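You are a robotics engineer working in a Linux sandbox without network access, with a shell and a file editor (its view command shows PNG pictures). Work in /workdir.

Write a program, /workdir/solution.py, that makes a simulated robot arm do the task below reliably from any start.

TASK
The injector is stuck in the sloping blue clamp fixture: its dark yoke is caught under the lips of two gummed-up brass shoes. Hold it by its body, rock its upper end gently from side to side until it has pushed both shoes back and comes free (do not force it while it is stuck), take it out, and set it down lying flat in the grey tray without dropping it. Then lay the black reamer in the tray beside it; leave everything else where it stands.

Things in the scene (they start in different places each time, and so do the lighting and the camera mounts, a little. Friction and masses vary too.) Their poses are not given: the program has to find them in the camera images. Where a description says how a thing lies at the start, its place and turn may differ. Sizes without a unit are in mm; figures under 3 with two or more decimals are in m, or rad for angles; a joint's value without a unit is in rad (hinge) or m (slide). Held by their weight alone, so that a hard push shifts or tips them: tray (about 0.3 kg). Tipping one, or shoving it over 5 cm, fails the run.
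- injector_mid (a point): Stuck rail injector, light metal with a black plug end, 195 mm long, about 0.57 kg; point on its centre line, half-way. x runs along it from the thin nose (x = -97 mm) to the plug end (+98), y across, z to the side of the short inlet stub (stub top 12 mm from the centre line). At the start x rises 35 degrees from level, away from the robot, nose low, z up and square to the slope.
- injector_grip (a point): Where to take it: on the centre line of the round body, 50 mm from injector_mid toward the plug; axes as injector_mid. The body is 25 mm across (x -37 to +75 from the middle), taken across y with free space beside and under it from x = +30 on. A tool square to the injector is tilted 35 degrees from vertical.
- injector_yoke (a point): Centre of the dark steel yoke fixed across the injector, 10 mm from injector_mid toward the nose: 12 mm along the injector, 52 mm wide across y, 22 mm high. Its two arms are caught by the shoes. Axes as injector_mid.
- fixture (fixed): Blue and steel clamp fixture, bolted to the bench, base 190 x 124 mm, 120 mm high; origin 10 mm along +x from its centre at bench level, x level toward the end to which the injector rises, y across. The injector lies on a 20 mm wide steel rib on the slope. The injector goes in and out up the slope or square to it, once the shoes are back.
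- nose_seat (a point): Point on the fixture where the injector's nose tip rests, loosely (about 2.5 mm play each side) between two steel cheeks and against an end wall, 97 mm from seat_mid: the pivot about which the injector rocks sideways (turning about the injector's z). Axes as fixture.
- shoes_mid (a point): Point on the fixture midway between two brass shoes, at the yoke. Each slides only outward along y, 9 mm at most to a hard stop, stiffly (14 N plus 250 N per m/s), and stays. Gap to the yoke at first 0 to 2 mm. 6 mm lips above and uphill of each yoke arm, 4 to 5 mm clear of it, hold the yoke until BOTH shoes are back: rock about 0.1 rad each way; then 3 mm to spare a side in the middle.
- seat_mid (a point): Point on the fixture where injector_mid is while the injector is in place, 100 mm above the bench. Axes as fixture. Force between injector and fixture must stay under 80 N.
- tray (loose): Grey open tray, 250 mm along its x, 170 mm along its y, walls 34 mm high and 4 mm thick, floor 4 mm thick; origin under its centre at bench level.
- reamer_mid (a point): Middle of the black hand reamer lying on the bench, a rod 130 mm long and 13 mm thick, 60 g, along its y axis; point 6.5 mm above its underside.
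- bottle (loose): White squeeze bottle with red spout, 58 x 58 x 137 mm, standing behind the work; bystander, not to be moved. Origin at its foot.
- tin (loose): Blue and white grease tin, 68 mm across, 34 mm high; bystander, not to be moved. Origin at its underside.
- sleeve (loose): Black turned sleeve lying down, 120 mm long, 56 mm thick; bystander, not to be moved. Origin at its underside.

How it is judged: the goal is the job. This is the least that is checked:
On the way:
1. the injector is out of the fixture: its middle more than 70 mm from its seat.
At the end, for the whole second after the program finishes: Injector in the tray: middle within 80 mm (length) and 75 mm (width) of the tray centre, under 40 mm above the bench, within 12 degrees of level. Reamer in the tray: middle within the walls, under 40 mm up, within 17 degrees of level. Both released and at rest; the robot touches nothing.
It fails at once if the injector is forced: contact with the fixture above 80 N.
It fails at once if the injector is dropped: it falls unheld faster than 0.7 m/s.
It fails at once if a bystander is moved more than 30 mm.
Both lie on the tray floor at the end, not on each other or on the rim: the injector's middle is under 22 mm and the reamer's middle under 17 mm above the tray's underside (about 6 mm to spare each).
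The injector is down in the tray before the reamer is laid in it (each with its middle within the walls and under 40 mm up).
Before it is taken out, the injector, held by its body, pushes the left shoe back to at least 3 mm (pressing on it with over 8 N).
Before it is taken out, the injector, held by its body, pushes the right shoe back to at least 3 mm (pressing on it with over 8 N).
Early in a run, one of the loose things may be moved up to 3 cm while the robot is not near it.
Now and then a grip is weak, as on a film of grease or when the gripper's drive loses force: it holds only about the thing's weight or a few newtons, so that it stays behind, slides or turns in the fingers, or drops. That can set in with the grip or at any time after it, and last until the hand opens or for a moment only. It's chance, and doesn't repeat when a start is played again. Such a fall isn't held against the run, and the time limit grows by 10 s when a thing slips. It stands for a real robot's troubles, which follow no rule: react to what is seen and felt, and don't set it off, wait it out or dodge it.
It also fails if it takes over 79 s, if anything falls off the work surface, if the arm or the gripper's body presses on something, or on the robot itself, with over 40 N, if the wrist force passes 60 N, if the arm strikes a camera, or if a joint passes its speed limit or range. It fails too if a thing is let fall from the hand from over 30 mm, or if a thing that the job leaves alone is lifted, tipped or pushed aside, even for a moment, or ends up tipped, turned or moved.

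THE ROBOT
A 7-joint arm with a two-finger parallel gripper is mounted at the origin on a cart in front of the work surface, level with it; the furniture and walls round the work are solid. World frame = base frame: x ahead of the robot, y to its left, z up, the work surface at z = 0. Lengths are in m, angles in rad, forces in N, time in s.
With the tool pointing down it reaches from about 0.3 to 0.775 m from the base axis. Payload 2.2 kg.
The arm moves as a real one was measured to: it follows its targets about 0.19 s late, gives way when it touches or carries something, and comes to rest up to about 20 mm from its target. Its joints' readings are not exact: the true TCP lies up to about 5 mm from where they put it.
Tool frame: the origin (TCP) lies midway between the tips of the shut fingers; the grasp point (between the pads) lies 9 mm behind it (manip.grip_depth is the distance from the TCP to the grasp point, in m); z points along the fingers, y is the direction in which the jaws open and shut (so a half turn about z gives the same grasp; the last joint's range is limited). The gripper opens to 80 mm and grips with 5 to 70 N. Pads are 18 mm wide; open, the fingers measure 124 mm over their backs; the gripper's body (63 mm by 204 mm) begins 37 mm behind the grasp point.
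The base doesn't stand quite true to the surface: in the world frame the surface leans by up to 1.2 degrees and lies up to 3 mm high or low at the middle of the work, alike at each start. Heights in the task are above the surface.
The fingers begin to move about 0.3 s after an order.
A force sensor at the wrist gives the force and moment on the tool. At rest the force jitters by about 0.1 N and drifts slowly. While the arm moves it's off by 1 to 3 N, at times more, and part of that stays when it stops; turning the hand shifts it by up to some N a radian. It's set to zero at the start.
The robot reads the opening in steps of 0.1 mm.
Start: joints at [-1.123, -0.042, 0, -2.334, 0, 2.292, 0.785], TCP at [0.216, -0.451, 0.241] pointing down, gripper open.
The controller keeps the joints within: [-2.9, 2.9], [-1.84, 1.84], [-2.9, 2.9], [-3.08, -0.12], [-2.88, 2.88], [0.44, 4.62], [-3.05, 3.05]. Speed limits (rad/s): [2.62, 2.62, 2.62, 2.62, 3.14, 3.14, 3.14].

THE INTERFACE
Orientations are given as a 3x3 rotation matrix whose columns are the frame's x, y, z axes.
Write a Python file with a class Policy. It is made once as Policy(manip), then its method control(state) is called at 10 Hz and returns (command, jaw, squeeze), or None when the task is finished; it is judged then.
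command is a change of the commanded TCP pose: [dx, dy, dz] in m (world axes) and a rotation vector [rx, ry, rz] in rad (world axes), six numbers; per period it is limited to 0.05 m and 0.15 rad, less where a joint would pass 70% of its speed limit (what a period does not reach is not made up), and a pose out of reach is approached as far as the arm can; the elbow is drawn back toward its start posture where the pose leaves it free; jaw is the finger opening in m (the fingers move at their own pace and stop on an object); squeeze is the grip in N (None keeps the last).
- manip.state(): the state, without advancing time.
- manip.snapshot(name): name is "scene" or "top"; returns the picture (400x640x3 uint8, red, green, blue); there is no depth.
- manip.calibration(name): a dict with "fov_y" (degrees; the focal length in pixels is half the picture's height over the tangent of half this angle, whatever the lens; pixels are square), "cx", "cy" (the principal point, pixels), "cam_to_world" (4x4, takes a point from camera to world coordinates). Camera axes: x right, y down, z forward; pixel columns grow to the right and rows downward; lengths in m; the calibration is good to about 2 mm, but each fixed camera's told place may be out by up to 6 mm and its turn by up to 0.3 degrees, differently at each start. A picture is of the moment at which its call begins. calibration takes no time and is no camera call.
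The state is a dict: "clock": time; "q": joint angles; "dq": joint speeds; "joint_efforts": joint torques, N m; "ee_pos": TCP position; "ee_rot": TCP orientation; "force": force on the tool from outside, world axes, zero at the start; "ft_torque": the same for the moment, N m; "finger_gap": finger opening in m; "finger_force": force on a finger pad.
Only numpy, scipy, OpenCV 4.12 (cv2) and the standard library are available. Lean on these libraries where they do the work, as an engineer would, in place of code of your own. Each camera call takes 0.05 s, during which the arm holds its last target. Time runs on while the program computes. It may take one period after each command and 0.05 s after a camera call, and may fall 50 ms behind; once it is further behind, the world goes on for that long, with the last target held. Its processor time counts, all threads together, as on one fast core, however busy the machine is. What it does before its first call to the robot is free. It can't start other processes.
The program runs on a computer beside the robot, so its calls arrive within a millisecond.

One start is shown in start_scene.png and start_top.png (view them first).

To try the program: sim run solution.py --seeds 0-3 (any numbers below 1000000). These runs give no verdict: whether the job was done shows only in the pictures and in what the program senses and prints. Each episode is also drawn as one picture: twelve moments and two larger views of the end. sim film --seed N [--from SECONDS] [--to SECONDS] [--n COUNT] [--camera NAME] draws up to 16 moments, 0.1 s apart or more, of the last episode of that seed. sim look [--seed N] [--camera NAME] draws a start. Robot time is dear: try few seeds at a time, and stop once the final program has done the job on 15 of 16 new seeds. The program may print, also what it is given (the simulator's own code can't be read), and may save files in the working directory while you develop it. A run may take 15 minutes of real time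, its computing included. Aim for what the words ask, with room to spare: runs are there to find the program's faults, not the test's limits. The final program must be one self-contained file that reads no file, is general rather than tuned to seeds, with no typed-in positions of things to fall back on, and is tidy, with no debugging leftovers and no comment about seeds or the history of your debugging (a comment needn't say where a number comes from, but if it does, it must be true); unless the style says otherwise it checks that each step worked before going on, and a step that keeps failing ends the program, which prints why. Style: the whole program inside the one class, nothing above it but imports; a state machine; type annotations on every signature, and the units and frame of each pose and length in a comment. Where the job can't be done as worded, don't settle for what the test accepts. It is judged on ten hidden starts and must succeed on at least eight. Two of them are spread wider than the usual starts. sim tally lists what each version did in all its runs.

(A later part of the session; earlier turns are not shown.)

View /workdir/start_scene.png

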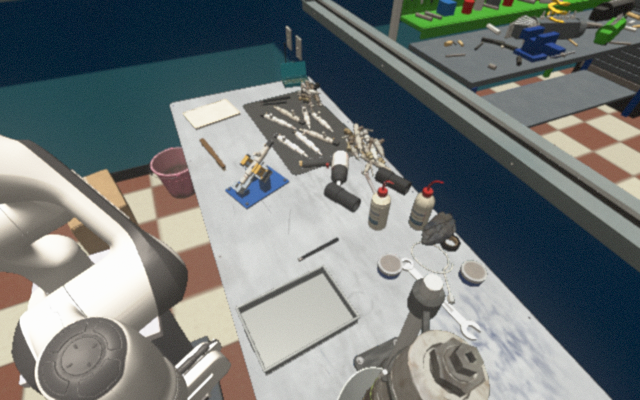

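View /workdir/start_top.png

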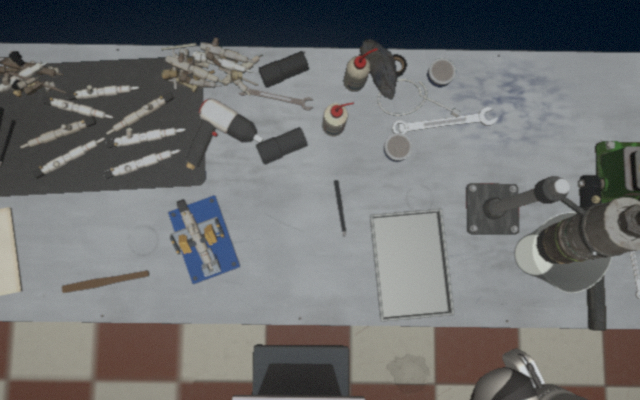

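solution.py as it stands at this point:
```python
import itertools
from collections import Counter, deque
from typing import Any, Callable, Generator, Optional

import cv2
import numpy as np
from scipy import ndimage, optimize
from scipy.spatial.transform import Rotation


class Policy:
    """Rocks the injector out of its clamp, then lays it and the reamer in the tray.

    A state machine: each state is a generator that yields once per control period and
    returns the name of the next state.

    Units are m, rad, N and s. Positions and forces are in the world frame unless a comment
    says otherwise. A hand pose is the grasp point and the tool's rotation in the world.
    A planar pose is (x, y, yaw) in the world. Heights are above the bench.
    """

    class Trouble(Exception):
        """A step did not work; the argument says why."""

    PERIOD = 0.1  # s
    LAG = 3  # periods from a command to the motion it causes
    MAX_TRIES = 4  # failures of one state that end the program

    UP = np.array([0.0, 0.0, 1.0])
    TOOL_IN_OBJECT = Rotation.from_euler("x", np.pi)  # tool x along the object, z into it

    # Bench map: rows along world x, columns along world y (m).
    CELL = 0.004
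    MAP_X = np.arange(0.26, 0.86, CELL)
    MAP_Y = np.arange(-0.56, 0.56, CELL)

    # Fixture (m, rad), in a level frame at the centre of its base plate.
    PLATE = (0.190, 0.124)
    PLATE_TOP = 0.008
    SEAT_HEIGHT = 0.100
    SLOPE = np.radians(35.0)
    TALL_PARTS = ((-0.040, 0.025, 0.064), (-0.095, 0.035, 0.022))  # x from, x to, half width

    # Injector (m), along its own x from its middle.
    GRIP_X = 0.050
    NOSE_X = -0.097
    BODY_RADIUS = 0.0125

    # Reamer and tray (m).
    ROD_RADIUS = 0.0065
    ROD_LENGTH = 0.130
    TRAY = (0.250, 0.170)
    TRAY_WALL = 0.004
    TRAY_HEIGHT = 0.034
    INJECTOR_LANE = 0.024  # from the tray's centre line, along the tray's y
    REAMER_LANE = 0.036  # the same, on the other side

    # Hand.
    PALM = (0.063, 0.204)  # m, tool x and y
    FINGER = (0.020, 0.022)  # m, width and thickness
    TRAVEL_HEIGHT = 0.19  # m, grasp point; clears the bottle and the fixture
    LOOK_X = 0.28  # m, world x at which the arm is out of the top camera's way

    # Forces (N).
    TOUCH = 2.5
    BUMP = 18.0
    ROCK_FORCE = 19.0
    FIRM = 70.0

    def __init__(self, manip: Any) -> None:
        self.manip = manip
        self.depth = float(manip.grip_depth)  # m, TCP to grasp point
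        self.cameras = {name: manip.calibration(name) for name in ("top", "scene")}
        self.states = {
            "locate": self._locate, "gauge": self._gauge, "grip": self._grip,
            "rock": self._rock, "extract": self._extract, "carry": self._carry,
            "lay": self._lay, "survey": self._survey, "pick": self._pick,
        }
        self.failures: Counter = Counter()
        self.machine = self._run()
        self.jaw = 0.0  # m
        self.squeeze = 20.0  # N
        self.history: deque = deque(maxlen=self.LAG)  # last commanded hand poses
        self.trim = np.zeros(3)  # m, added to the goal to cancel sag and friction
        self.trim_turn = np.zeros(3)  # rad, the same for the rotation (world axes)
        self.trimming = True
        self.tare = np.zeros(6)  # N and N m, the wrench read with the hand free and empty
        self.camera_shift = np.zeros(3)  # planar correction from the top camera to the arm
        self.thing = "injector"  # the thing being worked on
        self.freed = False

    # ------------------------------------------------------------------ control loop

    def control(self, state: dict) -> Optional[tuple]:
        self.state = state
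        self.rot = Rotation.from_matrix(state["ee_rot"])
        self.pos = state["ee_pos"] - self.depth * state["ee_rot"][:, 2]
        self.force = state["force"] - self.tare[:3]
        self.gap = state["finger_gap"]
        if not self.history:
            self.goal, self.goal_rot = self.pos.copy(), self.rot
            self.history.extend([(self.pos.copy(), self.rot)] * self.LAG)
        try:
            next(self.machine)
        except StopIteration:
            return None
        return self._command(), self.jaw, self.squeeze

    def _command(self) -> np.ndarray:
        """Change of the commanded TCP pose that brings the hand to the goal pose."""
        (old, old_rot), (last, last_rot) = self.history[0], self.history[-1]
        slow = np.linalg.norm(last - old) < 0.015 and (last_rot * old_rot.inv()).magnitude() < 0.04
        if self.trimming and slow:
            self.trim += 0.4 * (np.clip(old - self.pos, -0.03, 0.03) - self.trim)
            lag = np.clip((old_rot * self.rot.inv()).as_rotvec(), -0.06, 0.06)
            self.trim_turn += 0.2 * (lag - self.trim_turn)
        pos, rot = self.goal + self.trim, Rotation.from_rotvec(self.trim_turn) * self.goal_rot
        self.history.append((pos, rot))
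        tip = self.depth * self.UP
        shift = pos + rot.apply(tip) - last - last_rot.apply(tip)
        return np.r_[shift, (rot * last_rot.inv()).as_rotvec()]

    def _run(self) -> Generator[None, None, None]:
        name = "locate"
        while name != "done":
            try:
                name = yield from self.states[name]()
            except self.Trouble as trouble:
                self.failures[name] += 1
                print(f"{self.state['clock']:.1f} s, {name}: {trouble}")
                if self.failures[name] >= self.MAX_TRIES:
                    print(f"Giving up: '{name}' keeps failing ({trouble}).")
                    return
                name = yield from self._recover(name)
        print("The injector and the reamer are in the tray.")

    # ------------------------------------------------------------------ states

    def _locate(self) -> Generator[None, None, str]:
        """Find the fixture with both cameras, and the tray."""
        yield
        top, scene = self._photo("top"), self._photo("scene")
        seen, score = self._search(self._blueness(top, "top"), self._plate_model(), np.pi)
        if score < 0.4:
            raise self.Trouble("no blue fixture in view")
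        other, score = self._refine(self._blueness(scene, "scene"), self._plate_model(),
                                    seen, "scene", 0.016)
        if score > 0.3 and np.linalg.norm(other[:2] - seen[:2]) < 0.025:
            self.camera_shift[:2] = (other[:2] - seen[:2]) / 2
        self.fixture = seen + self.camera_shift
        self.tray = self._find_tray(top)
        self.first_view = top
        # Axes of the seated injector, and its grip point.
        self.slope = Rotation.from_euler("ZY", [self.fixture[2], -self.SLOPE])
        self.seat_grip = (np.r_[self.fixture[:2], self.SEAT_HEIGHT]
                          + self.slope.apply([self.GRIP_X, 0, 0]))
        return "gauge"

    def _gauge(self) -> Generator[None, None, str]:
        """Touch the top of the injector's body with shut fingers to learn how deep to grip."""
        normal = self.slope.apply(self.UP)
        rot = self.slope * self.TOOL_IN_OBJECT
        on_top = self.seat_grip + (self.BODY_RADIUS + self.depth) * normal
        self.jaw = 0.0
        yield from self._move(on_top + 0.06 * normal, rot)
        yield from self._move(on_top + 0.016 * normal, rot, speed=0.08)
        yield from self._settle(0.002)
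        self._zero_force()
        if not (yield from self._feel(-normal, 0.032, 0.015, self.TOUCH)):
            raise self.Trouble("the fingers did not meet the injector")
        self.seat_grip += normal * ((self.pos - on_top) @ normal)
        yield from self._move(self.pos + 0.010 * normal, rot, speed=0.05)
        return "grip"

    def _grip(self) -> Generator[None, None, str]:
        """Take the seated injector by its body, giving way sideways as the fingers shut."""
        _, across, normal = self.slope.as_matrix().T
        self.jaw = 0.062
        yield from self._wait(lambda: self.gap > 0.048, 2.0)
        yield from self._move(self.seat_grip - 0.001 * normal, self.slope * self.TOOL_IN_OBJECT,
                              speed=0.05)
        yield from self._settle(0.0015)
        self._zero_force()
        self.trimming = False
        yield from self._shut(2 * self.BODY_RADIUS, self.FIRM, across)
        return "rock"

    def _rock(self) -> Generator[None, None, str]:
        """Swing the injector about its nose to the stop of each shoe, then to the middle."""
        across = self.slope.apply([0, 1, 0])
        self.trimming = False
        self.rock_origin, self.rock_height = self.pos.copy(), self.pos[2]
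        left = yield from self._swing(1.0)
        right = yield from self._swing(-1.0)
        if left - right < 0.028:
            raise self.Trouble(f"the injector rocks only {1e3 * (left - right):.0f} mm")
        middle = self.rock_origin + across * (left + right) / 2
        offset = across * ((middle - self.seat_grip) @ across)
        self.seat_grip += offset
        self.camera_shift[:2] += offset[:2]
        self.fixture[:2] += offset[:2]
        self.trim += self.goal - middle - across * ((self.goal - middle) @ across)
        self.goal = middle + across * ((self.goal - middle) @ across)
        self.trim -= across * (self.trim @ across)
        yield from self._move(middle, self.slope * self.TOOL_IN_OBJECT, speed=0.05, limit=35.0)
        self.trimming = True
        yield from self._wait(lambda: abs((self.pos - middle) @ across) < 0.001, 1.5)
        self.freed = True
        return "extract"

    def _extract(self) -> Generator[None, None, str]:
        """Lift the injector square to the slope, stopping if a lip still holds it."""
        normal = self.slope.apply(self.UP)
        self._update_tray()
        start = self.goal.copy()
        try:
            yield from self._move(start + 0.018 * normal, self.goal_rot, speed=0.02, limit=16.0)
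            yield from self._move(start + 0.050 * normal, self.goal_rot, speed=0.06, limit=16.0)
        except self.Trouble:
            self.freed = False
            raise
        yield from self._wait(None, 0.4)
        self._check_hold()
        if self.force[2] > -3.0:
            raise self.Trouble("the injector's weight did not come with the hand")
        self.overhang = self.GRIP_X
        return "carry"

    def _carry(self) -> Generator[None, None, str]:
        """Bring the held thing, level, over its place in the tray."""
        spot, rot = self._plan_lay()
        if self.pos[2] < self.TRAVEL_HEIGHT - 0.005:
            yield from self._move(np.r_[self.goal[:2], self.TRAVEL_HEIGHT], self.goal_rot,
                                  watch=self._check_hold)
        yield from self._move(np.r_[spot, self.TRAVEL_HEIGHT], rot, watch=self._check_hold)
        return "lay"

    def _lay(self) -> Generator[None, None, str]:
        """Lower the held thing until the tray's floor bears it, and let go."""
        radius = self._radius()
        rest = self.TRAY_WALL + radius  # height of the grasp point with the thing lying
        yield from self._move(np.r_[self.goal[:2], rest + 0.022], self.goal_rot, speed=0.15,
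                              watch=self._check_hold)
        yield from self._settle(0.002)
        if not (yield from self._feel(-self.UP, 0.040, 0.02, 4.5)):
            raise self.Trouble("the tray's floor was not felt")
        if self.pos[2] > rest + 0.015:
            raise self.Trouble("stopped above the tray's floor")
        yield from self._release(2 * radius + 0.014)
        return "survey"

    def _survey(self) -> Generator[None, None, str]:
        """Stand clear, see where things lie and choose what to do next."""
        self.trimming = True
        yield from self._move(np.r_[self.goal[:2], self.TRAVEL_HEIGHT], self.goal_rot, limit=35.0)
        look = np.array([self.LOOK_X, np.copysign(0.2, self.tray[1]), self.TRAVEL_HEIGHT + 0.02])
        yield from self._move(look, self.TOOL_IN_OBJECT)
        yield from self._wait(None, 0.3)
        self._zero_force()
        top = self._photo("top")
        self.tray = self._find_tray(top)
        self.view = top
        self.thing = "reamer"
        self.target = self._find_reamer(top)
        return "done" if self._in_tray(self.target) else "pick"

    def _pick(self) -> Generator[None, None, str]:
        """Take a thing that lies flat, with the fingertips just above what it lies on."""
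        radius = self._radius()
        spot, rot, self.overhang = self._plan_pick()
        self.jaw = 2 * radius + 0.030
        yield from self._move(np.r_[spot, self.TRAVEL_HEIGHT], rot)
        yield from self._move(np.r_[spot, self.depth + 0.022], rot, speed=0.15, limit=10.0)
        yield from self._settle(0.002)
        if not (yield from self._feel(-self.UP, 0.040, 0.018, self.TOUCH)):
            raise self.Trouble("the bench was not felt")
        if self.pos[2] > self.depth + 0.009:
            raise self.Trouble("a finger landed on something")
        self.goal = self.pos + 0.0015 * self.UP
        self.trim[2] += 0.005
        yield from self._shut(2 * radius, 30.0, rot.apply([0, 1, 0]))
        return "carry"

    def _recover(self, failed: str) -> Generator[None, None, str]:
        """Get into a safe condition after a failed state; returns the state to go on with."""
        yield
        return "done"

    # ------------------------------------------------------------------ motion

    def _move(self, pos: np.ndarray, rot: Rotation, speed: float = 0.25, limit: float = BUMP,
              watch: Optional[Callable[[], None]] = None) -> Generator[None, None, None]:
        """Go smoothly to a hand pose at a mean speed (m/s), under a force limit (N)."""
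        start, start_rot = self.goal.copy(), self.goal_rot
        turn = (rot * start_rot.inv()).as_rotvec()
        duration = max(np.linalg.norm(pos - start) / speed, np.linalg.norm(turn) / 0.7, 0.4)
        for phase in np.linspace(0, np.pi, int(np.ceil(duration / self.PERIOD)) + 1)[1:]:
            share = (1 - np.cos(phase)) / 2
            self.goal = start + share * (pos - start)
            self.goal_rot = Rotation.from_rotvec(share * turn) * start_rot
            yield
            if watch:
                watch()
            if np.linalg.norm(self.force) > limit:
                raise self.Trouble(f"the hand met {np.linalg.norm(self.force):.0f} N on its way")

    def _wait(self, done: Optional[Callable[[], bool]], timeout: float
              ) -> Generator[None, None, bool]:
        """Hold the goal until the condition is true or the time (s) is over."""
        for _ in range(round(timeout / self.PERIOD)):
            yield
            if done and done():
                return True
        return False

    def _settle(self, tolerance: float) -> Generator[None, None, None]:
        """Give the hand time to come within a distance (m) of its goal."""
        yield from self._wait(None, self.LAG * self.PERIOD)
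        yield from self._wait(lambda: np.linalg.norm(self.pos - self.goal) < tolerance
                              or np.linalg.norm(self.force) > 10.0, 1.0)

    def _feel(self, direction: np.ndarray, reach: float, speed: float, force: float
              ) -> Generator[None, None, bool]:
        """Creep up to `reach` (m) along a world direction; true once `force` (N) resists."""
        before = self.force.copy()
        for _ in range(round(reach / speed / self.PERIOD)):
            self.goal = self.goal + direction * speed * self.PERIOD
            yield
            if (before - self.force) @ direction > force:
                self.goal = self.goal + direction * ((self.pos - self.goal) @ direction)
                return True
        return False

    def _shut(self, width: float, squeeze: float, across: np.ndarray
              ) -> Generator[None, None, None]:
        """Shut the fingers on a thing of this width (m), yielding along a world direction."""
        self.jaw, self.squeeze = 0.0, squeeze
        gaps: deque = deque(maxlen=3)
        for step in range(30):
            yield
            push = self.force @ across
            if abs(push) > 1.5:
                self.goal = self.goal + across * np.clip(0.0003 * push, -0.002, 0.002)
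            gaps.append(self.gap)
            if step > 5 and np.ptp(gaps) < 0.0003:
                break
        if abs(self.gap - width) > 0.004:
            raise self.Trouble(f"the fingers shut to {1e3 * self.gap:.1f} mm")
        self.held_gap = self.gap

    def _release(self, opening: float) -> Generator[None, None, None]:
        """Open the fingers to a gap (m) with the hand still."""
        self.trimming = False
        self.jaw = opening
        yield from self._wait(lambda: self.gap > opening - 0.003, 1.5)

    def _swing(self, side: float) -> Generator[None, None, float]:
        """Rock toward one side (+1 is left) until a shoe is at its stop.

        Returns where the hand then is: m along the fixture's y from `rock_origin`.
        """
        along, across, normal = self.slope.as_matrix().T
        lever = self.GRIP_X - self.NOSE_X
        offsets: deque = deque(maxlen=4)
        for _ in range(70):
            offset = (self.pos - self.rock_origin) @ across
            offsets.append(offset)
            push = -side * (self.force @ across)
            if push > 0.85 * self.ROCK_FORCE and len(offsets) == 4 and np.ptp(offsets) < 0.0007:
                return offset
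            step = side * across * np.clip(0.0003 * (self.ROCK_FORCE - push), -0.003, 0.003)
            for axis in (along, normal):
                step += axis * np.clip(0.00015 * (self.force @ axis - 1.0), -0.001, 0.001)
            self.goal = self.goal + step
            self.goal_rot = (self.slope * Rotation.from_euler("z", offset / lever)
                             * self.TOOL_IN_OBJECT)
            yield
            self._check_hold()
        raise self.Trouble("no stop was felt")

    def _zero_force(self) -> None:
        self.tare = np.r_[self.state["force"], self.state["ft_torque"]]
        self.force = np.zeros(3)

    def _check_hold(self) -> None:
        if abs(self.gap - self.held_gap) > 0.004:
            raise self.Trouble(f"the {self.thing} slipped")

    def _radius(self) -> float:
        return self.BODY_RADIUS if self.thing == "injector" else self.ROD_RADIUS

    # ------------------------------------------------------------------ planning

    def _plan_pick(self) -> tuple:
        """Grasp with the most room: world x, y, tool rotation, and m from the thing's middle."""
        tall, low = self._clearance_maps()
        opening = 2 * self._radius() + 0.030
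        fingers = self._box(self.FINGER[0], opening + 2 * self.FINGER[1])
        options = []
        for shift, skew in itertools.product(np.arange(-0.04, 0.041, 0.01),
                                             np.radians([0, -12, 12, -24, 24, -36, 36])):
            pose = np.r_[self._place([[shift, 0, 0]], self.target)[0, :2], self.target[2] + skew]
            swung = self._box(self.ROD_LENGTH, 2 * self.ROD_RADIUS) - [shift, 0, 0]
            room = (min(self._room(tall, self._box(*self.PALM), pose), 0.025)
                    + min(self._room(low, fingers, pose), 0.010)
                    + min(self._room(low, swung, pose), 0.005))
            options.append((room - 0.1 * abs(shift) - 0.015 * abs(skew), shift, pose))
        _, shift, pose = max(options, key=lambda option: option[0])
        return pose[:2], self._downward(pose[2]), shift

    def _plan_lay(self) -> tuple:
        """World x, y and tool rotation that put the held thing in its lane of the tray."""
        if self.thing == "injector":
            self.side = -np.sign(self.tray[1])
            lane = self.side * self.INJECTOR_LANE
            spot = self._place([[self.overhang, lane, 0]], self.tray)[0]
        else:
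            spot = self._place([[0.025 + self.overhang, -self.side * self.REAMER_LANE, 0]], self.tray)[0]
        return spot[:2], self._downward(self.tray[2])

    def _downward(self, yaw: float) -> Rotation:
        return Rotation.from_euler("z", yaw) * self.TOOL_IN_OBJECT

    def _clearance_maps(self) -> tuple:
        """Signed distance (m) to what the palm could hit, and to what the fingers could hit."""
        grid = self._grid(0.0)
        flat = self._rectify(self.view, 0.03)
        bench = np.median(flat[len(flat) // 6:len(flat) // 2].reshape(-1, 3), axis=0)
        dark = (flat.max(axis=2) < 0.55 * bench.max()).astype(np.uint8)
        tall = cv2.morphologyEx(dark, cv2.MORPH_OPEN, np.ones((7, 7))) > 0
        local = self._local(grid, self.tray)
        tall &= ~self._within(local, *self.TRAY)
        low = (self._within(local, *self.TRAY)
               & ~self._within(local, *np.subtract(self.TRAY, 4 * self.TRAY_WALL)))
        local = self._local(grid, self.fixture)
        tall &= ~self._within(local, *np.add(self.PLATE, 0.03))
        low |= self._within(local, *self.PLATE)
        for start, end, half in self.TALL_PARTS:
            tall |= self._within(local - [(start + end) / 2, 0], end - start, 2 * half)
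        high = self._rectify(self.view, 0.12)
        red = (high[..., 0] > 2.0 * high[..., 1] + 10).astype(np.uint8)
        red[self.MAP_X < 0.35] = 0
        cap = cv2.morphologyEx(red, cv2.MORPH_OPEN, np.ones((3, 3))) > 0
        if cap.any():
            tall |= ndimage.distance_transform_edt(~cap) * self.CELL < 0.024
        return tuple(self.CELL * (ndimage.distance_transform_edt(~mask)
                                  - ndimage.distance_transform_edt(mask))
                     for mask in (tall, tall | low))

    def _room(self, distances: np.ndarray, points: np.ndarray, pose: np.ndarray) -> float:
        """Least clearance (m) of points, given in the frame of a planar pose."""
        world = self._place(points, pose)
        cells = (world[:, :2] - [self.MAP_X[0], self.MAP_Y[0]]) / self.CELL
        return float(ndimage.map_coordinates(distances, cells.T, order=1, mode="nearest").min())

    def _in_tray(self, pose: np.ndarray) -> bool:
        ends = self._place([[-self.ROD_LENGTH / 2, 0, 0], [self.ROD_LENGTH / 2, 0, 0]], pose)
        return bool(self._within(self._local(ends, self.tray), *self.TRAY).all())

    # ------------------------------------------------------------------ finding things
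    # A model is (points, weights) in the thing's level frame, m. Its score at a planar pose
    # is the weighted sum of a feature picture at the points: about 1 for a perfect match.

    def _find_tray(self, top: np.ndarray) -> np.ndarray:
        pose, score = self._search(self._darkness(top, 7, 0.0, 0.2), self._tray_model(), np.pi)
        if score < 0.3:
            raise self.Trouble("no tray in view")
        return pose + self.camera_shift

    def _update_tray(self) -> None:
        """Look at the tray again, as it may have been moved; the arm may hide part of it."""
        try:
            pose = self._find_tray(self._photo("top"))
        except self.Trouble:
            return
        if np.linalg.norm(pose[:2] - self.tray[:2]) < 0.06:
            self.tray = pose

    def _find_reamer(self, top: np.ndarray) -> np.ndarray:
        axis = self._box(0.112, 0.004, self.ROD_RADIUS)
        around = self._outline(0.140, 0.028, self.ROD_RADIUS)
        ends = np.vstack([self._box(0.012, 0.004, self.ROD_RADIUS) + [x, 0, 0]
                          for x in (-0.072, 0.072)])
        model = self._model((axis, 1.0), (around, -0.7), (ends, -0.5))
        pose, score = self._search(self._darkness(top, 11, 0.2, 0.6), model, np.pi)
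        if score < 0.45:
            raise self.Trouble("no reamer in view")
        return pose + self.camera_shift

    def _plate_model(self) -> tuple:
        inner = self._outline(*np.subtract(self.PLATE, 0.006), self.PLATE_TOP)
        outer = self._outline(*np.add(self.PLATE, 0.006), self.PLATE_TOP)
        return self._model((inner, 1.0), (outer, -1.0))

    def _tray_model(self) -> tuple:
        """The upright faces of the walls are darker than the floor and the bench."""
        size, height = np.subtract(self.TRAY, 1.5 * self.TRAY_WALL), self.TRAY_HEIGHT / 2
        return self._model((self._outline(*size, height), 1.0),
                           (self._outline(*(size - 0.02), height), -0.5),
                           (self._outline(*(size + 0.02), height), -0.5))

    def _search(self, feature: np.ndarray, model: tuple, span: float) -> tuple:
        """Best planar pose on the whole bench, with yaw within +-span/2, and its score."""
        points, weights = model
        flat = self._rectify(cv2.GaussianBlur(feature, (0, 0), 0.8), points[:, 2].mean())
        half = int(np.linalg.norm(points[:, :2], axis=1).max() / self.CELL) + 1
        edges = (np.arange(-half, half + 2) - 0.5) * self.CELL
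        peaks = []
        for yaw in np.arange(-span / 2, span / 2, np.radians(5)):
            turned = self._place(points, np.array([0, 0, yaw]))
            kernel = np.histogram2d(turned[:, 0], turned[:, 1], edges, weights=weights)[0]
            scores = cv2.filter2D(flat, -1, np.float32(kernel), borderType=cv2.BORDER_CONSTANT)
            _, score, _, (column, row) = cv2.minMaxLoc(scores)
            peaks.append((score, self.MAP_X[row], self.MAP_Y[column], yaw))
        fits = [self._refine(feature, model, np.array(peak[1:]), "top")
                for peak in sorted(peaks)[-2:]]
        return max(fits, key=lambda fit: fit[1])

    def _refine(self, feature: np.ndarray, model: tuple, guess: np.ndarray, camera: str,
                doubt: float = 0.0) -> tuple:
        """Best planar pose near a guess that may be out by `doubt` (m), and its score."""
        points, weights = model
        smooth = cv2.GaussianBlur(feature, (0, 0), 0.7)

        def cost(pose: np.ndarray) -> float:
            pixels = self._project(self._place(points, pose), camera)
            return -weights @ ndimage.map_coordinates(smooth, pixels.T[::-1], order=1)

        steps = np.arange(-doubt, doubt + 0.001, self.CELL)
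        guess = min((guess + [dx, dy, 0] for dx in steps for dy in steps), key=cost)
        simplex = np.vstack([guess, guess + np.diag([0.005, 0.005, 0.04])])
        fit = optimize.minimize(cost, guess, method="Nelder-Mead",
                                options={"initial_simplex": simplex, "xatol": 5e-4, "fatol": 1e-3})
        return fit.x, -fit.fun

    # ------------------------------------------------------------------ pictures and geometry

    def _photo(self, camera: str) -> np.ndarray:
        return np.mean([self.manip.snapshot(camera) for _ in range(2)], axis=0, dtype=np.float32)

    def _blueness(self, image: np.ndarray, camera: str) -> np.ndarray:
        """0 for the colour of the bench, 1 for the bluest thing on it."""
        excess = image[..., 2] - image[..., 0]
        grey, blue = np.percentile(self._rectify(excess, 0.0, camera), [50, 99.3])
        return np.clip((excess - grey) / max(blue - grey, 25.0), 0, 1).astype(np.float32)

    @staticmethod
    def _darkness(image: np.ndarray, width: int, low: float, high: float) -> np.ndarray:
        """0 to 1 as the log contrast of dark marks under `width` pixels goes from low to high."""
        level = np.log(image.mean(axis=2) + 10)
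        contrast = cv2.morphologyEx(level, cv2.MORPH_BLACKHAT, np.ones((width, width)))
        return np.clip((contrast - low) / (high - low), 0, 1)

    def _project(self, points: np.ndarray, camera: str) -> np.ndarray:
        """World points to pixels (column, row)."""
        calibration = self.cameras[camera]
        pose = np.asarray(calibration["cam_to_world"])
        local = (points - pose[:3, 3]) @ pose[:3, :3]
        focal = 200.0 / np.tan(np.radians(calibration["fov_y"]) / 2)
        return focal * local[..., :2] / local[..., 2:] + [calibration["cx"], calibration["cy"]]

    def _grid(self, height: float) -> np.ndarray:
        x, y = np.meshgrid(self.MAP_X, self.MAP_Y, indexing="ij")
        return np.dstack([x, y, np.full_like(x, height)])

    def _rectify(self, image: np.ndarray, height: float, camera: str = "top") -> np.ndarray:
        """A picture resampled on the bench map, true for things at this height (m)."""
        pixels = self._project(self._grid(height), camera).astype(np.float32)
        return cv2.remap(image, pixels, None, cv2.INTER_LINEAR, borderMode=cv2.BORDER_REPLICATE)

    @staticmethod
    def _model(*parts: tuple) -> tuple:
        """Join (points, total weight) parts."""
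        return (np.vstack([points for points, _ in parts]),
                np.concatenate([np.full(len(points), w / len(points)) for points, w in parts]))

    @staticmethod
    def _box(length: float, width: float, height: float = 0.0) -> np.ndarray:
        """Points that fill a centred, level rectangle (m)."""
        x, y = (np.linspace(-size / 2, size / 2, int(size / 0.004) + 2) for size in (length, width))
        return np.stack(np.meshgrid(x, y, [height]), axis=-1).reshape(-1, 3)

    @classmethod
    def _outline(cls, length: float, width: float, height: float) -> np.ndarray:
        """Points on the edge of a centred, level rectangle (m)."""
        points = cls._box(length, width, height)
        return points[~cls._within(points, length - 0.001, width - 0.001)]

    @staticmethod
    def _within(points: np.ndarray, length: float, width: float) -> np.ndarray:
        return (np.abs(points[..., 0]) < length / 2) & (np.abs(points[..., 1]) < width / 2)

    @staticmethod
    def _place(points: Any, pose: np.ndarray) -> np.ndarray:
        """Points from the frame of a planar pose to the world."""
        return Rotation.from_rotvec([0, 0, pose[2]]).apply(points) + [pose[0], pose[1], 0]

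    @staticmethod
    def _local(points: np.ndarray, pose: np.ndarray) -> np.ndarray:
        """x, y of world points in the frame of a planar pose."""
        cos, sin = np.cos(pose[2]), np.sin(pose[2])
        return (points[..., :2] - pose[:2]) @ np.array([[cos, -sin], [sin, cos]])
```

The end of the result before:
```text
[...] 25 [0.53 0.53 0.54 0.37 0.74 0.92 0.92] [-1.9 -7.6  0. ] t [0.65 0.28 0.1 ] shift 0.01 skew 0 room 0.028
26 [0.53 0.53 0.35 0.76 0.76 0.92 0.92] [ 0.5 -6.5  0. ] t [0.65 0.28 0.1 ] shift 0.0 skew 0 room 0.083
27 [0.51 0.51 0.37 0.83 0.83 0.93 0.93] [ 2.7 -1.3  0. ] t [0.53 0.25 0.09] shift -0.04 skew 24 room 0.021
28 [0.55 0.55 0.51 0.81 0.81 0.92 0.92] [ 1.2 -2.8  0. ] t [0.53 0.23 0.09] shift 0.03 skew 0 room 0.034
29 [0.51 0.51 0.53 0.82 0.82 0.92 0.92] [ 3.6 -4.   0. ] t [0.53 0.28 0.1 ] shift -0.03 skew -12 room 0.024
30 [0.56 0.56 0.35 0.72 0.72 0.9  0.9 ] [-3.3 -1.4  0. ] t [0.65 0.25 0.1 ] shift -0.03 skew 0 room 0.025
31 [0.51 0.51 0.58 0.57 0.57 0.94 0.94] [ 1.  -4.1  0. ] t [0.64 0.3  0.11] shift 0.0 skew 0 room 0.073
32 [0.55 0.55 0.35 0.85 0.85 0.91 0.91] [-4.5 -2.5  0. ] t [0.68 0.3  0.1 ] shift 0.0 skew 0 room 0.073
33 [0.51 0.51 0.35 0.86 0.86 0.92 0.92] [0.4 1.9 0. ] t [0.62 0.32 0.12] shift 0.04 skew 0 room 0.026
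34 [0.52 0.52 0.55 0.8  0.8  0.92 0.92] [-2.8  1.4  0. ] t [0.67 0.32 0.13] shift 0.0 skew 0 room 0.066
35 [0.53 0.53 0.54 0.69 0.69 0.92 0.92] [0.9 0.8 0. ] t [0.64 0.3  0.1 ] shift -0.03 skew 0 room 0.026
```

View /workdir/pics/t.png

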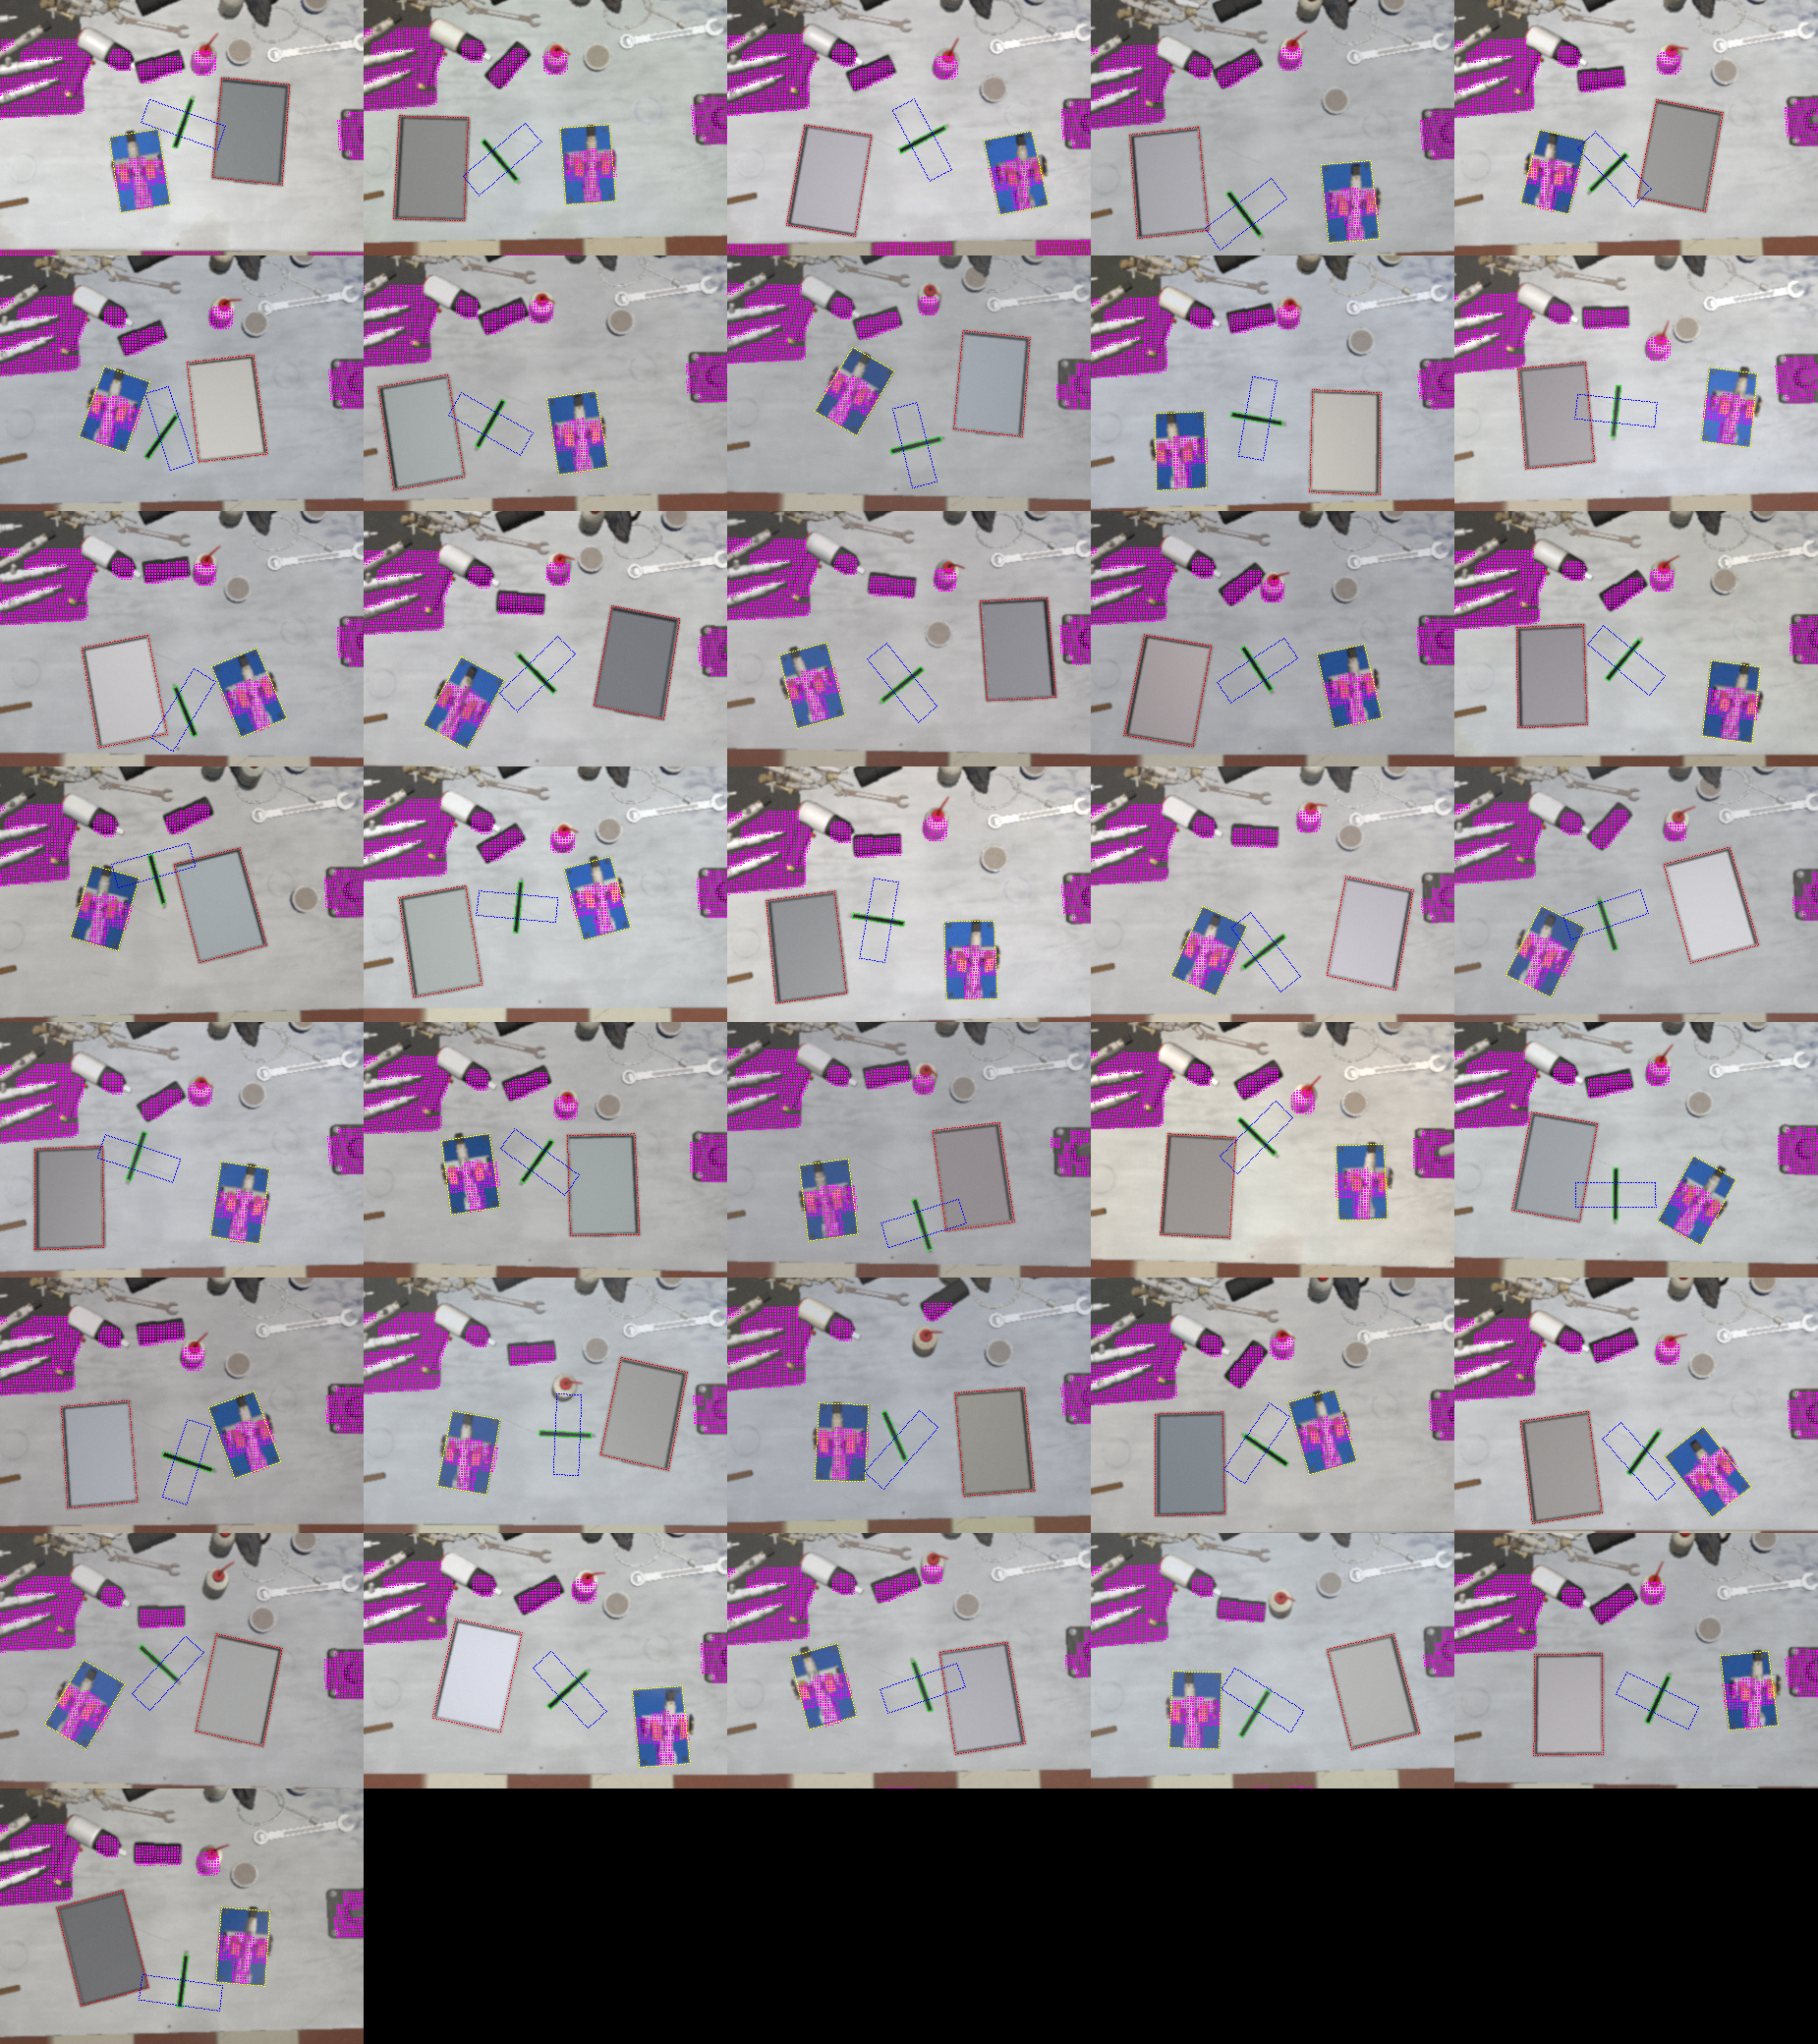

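```bash
cd /workdir; python3 - <<'E'
s=open('solution.py').read()
s=s.replace('''        high = self._rectify(self.view, 0.12)
        red = (high[..., 0] > 2.0 * high[..., 1] + 10).astype(np.uint8)
''','''        r, g, b = cv2.split(self._rectify(self.view, 0.12))
        red = (np.minimum(r - g, r - 2 * g + b) > 25).astype(np.uint8)
''').replace("self.CELL < 0.024","self.CELL < 0.020").replace("PLATE_TOP = 0.008","PLATE_TOP = 0.006")
s=s.replace('''span: float) -> tuple:
        """Best planar pose on the whole bench, with yaw within +-span/2, and its score."""''','''span: float, about: float = 0.0
                ) -> tuple:
        """Best planar pose on the whole bench, yaw within `about` +- span / 2, and its score."""''')
s=s.replace("np.arange(-span / 2, span / 2, np.radians(5))","about + np.arange(-span / 2, span / 2, 2.0 / half)").replace("sorted(peaks)[-2:]","sorted(peaks)[-3:]")
s=s.replace('''        pose, score = self._search(self._darkness(top, 7, 0.0, 0.2), self._tray_model(), np.pi)
        if score < 0.3:''','''        yaws = (np.pi, 0.0) if self.tray is None else (0.8, self.tray[2])
        pose, score = self._search(self._darkness(top, 7, 0.0, 0.2), self._tray_model(), *yaws)
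        if score < 0.35:''')
s=s.replace('''        self.thing = "injector"  #''','''        self.tray: Optional[np.ndarray] = None  # planar pose
        self.thing = "injector"  #''')
s=s.replace("if score < 0.4:\n            raise self.Trouble(\"no blue","if score < 0.3:\n            raise self.Trouble(\"no blue").replace("if score > 0.3 and","if score > 0.2 and")
open('solution.py','w').write(s)
E
cat > dbg.txt <<'E'

import pickle, os
_Base = Policy
class Policy(_Base):
    def __init__(s, m):
        super().__init__(m); s.log=[]; s.pics=[]; s.cur=''
        s.tag='%d'%int(s.cameras['top']['cam_to_world'][0,3]*1e7)
        print('tag',s.tag); s.line=[]
        for n,f in list(s.states.items()): s.states[n]=s.wrap(n,f)
    def wrap(s,n,f):
        def g():
            s.cur=n; s.line.append(f"{n}@{s.state['clock']:.1f}")
            r=yield from f()
            if n in('locate','gauge','rock'): s.line.append(str(np.round(s.seat_grip*1e3,1)))
            return r
        return g
    def _photo(s,c):
        im=super()._photo(c); s.pics.append((s.state['clock'],c,im.astype(np.uint8))); return im
    def _search(s,*a,**k):
        r=super()._search(*a,**k); s.line.append(f"<{r[0][0]*1e3:.0f},{r[0][1]*1e3:.0f},{np.degrees(r[0][2]):.0f}:{r[1]:.2f}>"); return r
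    def control(s,st):
        r=super().control(st)
        s.log.append(dict(st,cur=s.cur,goal=s.goal.copy(),pos=s.pos,f=s.force,tare=s.tare,trim=s.trim.copy(),grot=s.goal_rot.as_matrix(),jaw=s.jaw))
        if r is None or (st['clock']>78 and len(s.log)%10==0):
            print(' '.join(s.line)); os.makedirs('/workdir/logs',exist_ok=True)
            pickle.dump(dict(log=s.log,pics=s.pics,cam=s.cameras,slope=s.slope.as_matrix(),fixture=s.fixture,tray=s.tray,shift=s.camera_shift),open(f'/workdir/logs/{s.tag}.pk','wb'))
        return r
E
cat > show.py <<'E'
import pickle,sys,numpy as np
from scipy.spatial.transform import Rotation as Ro
np.set_printoptions(precision=1,suppress=True,linewidth=220,floatmode='fixed')
D=pickle.load(open(f'logs/{sys.argv[1]}.pk','rb'));a,b,n=float(sys.argv[2]),float(sys.argv[3]),int(sys.argv[4])
S=D['slope'];o=[l for l in D['log'] if l['cur']=='rock'];o=o[0]['pos'] if o else 0
for l in D['log'][::n]:
  if a<=l['clock']<=b:
    inj=l['cur'] in('gauge','grip','rock','extract');A=S if inj else np.eye(3);O=o if inj else 0
    R=l['ee_rot'];M=(l['ft_torque']-l['tare'][3:])@R;F=l['f']@R
    rot=Ro.from_matrix(S.T@R@np.diag([1,-1,-1])).as_rotvec() if inj else Ro.from_matrix(R@l['grot'].T).as_rotvec()
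    print(f"{l['clock']:.1f} {l['cur'][:5]} p",(l['pos']-O)@A*1e3,'g',(l['goal']-O)@A*1e3,'tr',l['trim']@A*1e3,'r',np.round(rot*1e3).astype(int),'F',l['f']@A,'Ft',F,'M',np.round(M*100).astype(int),f"{l['finger_gap']*1e3:.1f} {l['finger_force']:.0f}")
E
cat > go.sh <<'E'
cat solution.py dbg.txt > dev.py; sim run dev.py --seeds $1
E
sh go.sh 0-0
```

```text
seed 0: ran (48.1 s, 0.3 s of it while the program computed)
  peaks (forces smoothed over 0.04 s; joint_speed as a share of its limit): {'wrist_N': 23.0, 'joint_speed': 0.71}
  printed:
    tag 4442062
    The injector and the reamer are in the tray.
    locate@0.0 <519,96,9:0.51> <617,-180,-6:0.72> [557.7 105.2 128.7] gauge@0.1 [557.8 105.2 128.5] grip@6.7 rock@10.6 [558.8  99.1 128.5] extract@21.6 <626,-167,-6:0.72> carry@23.6 lay@25.2 survey@29.3 <627,-167,-6:0.73> <639,-13,-19:0.91> pick@32.0 carry@38.5 lay@40.1 survey@44.0 <626,-167,-6:0.72> <649,-208,-6:0.93>
seed 0 drawn, picture: /workdir/pics/film_38_0.png
1 run
```

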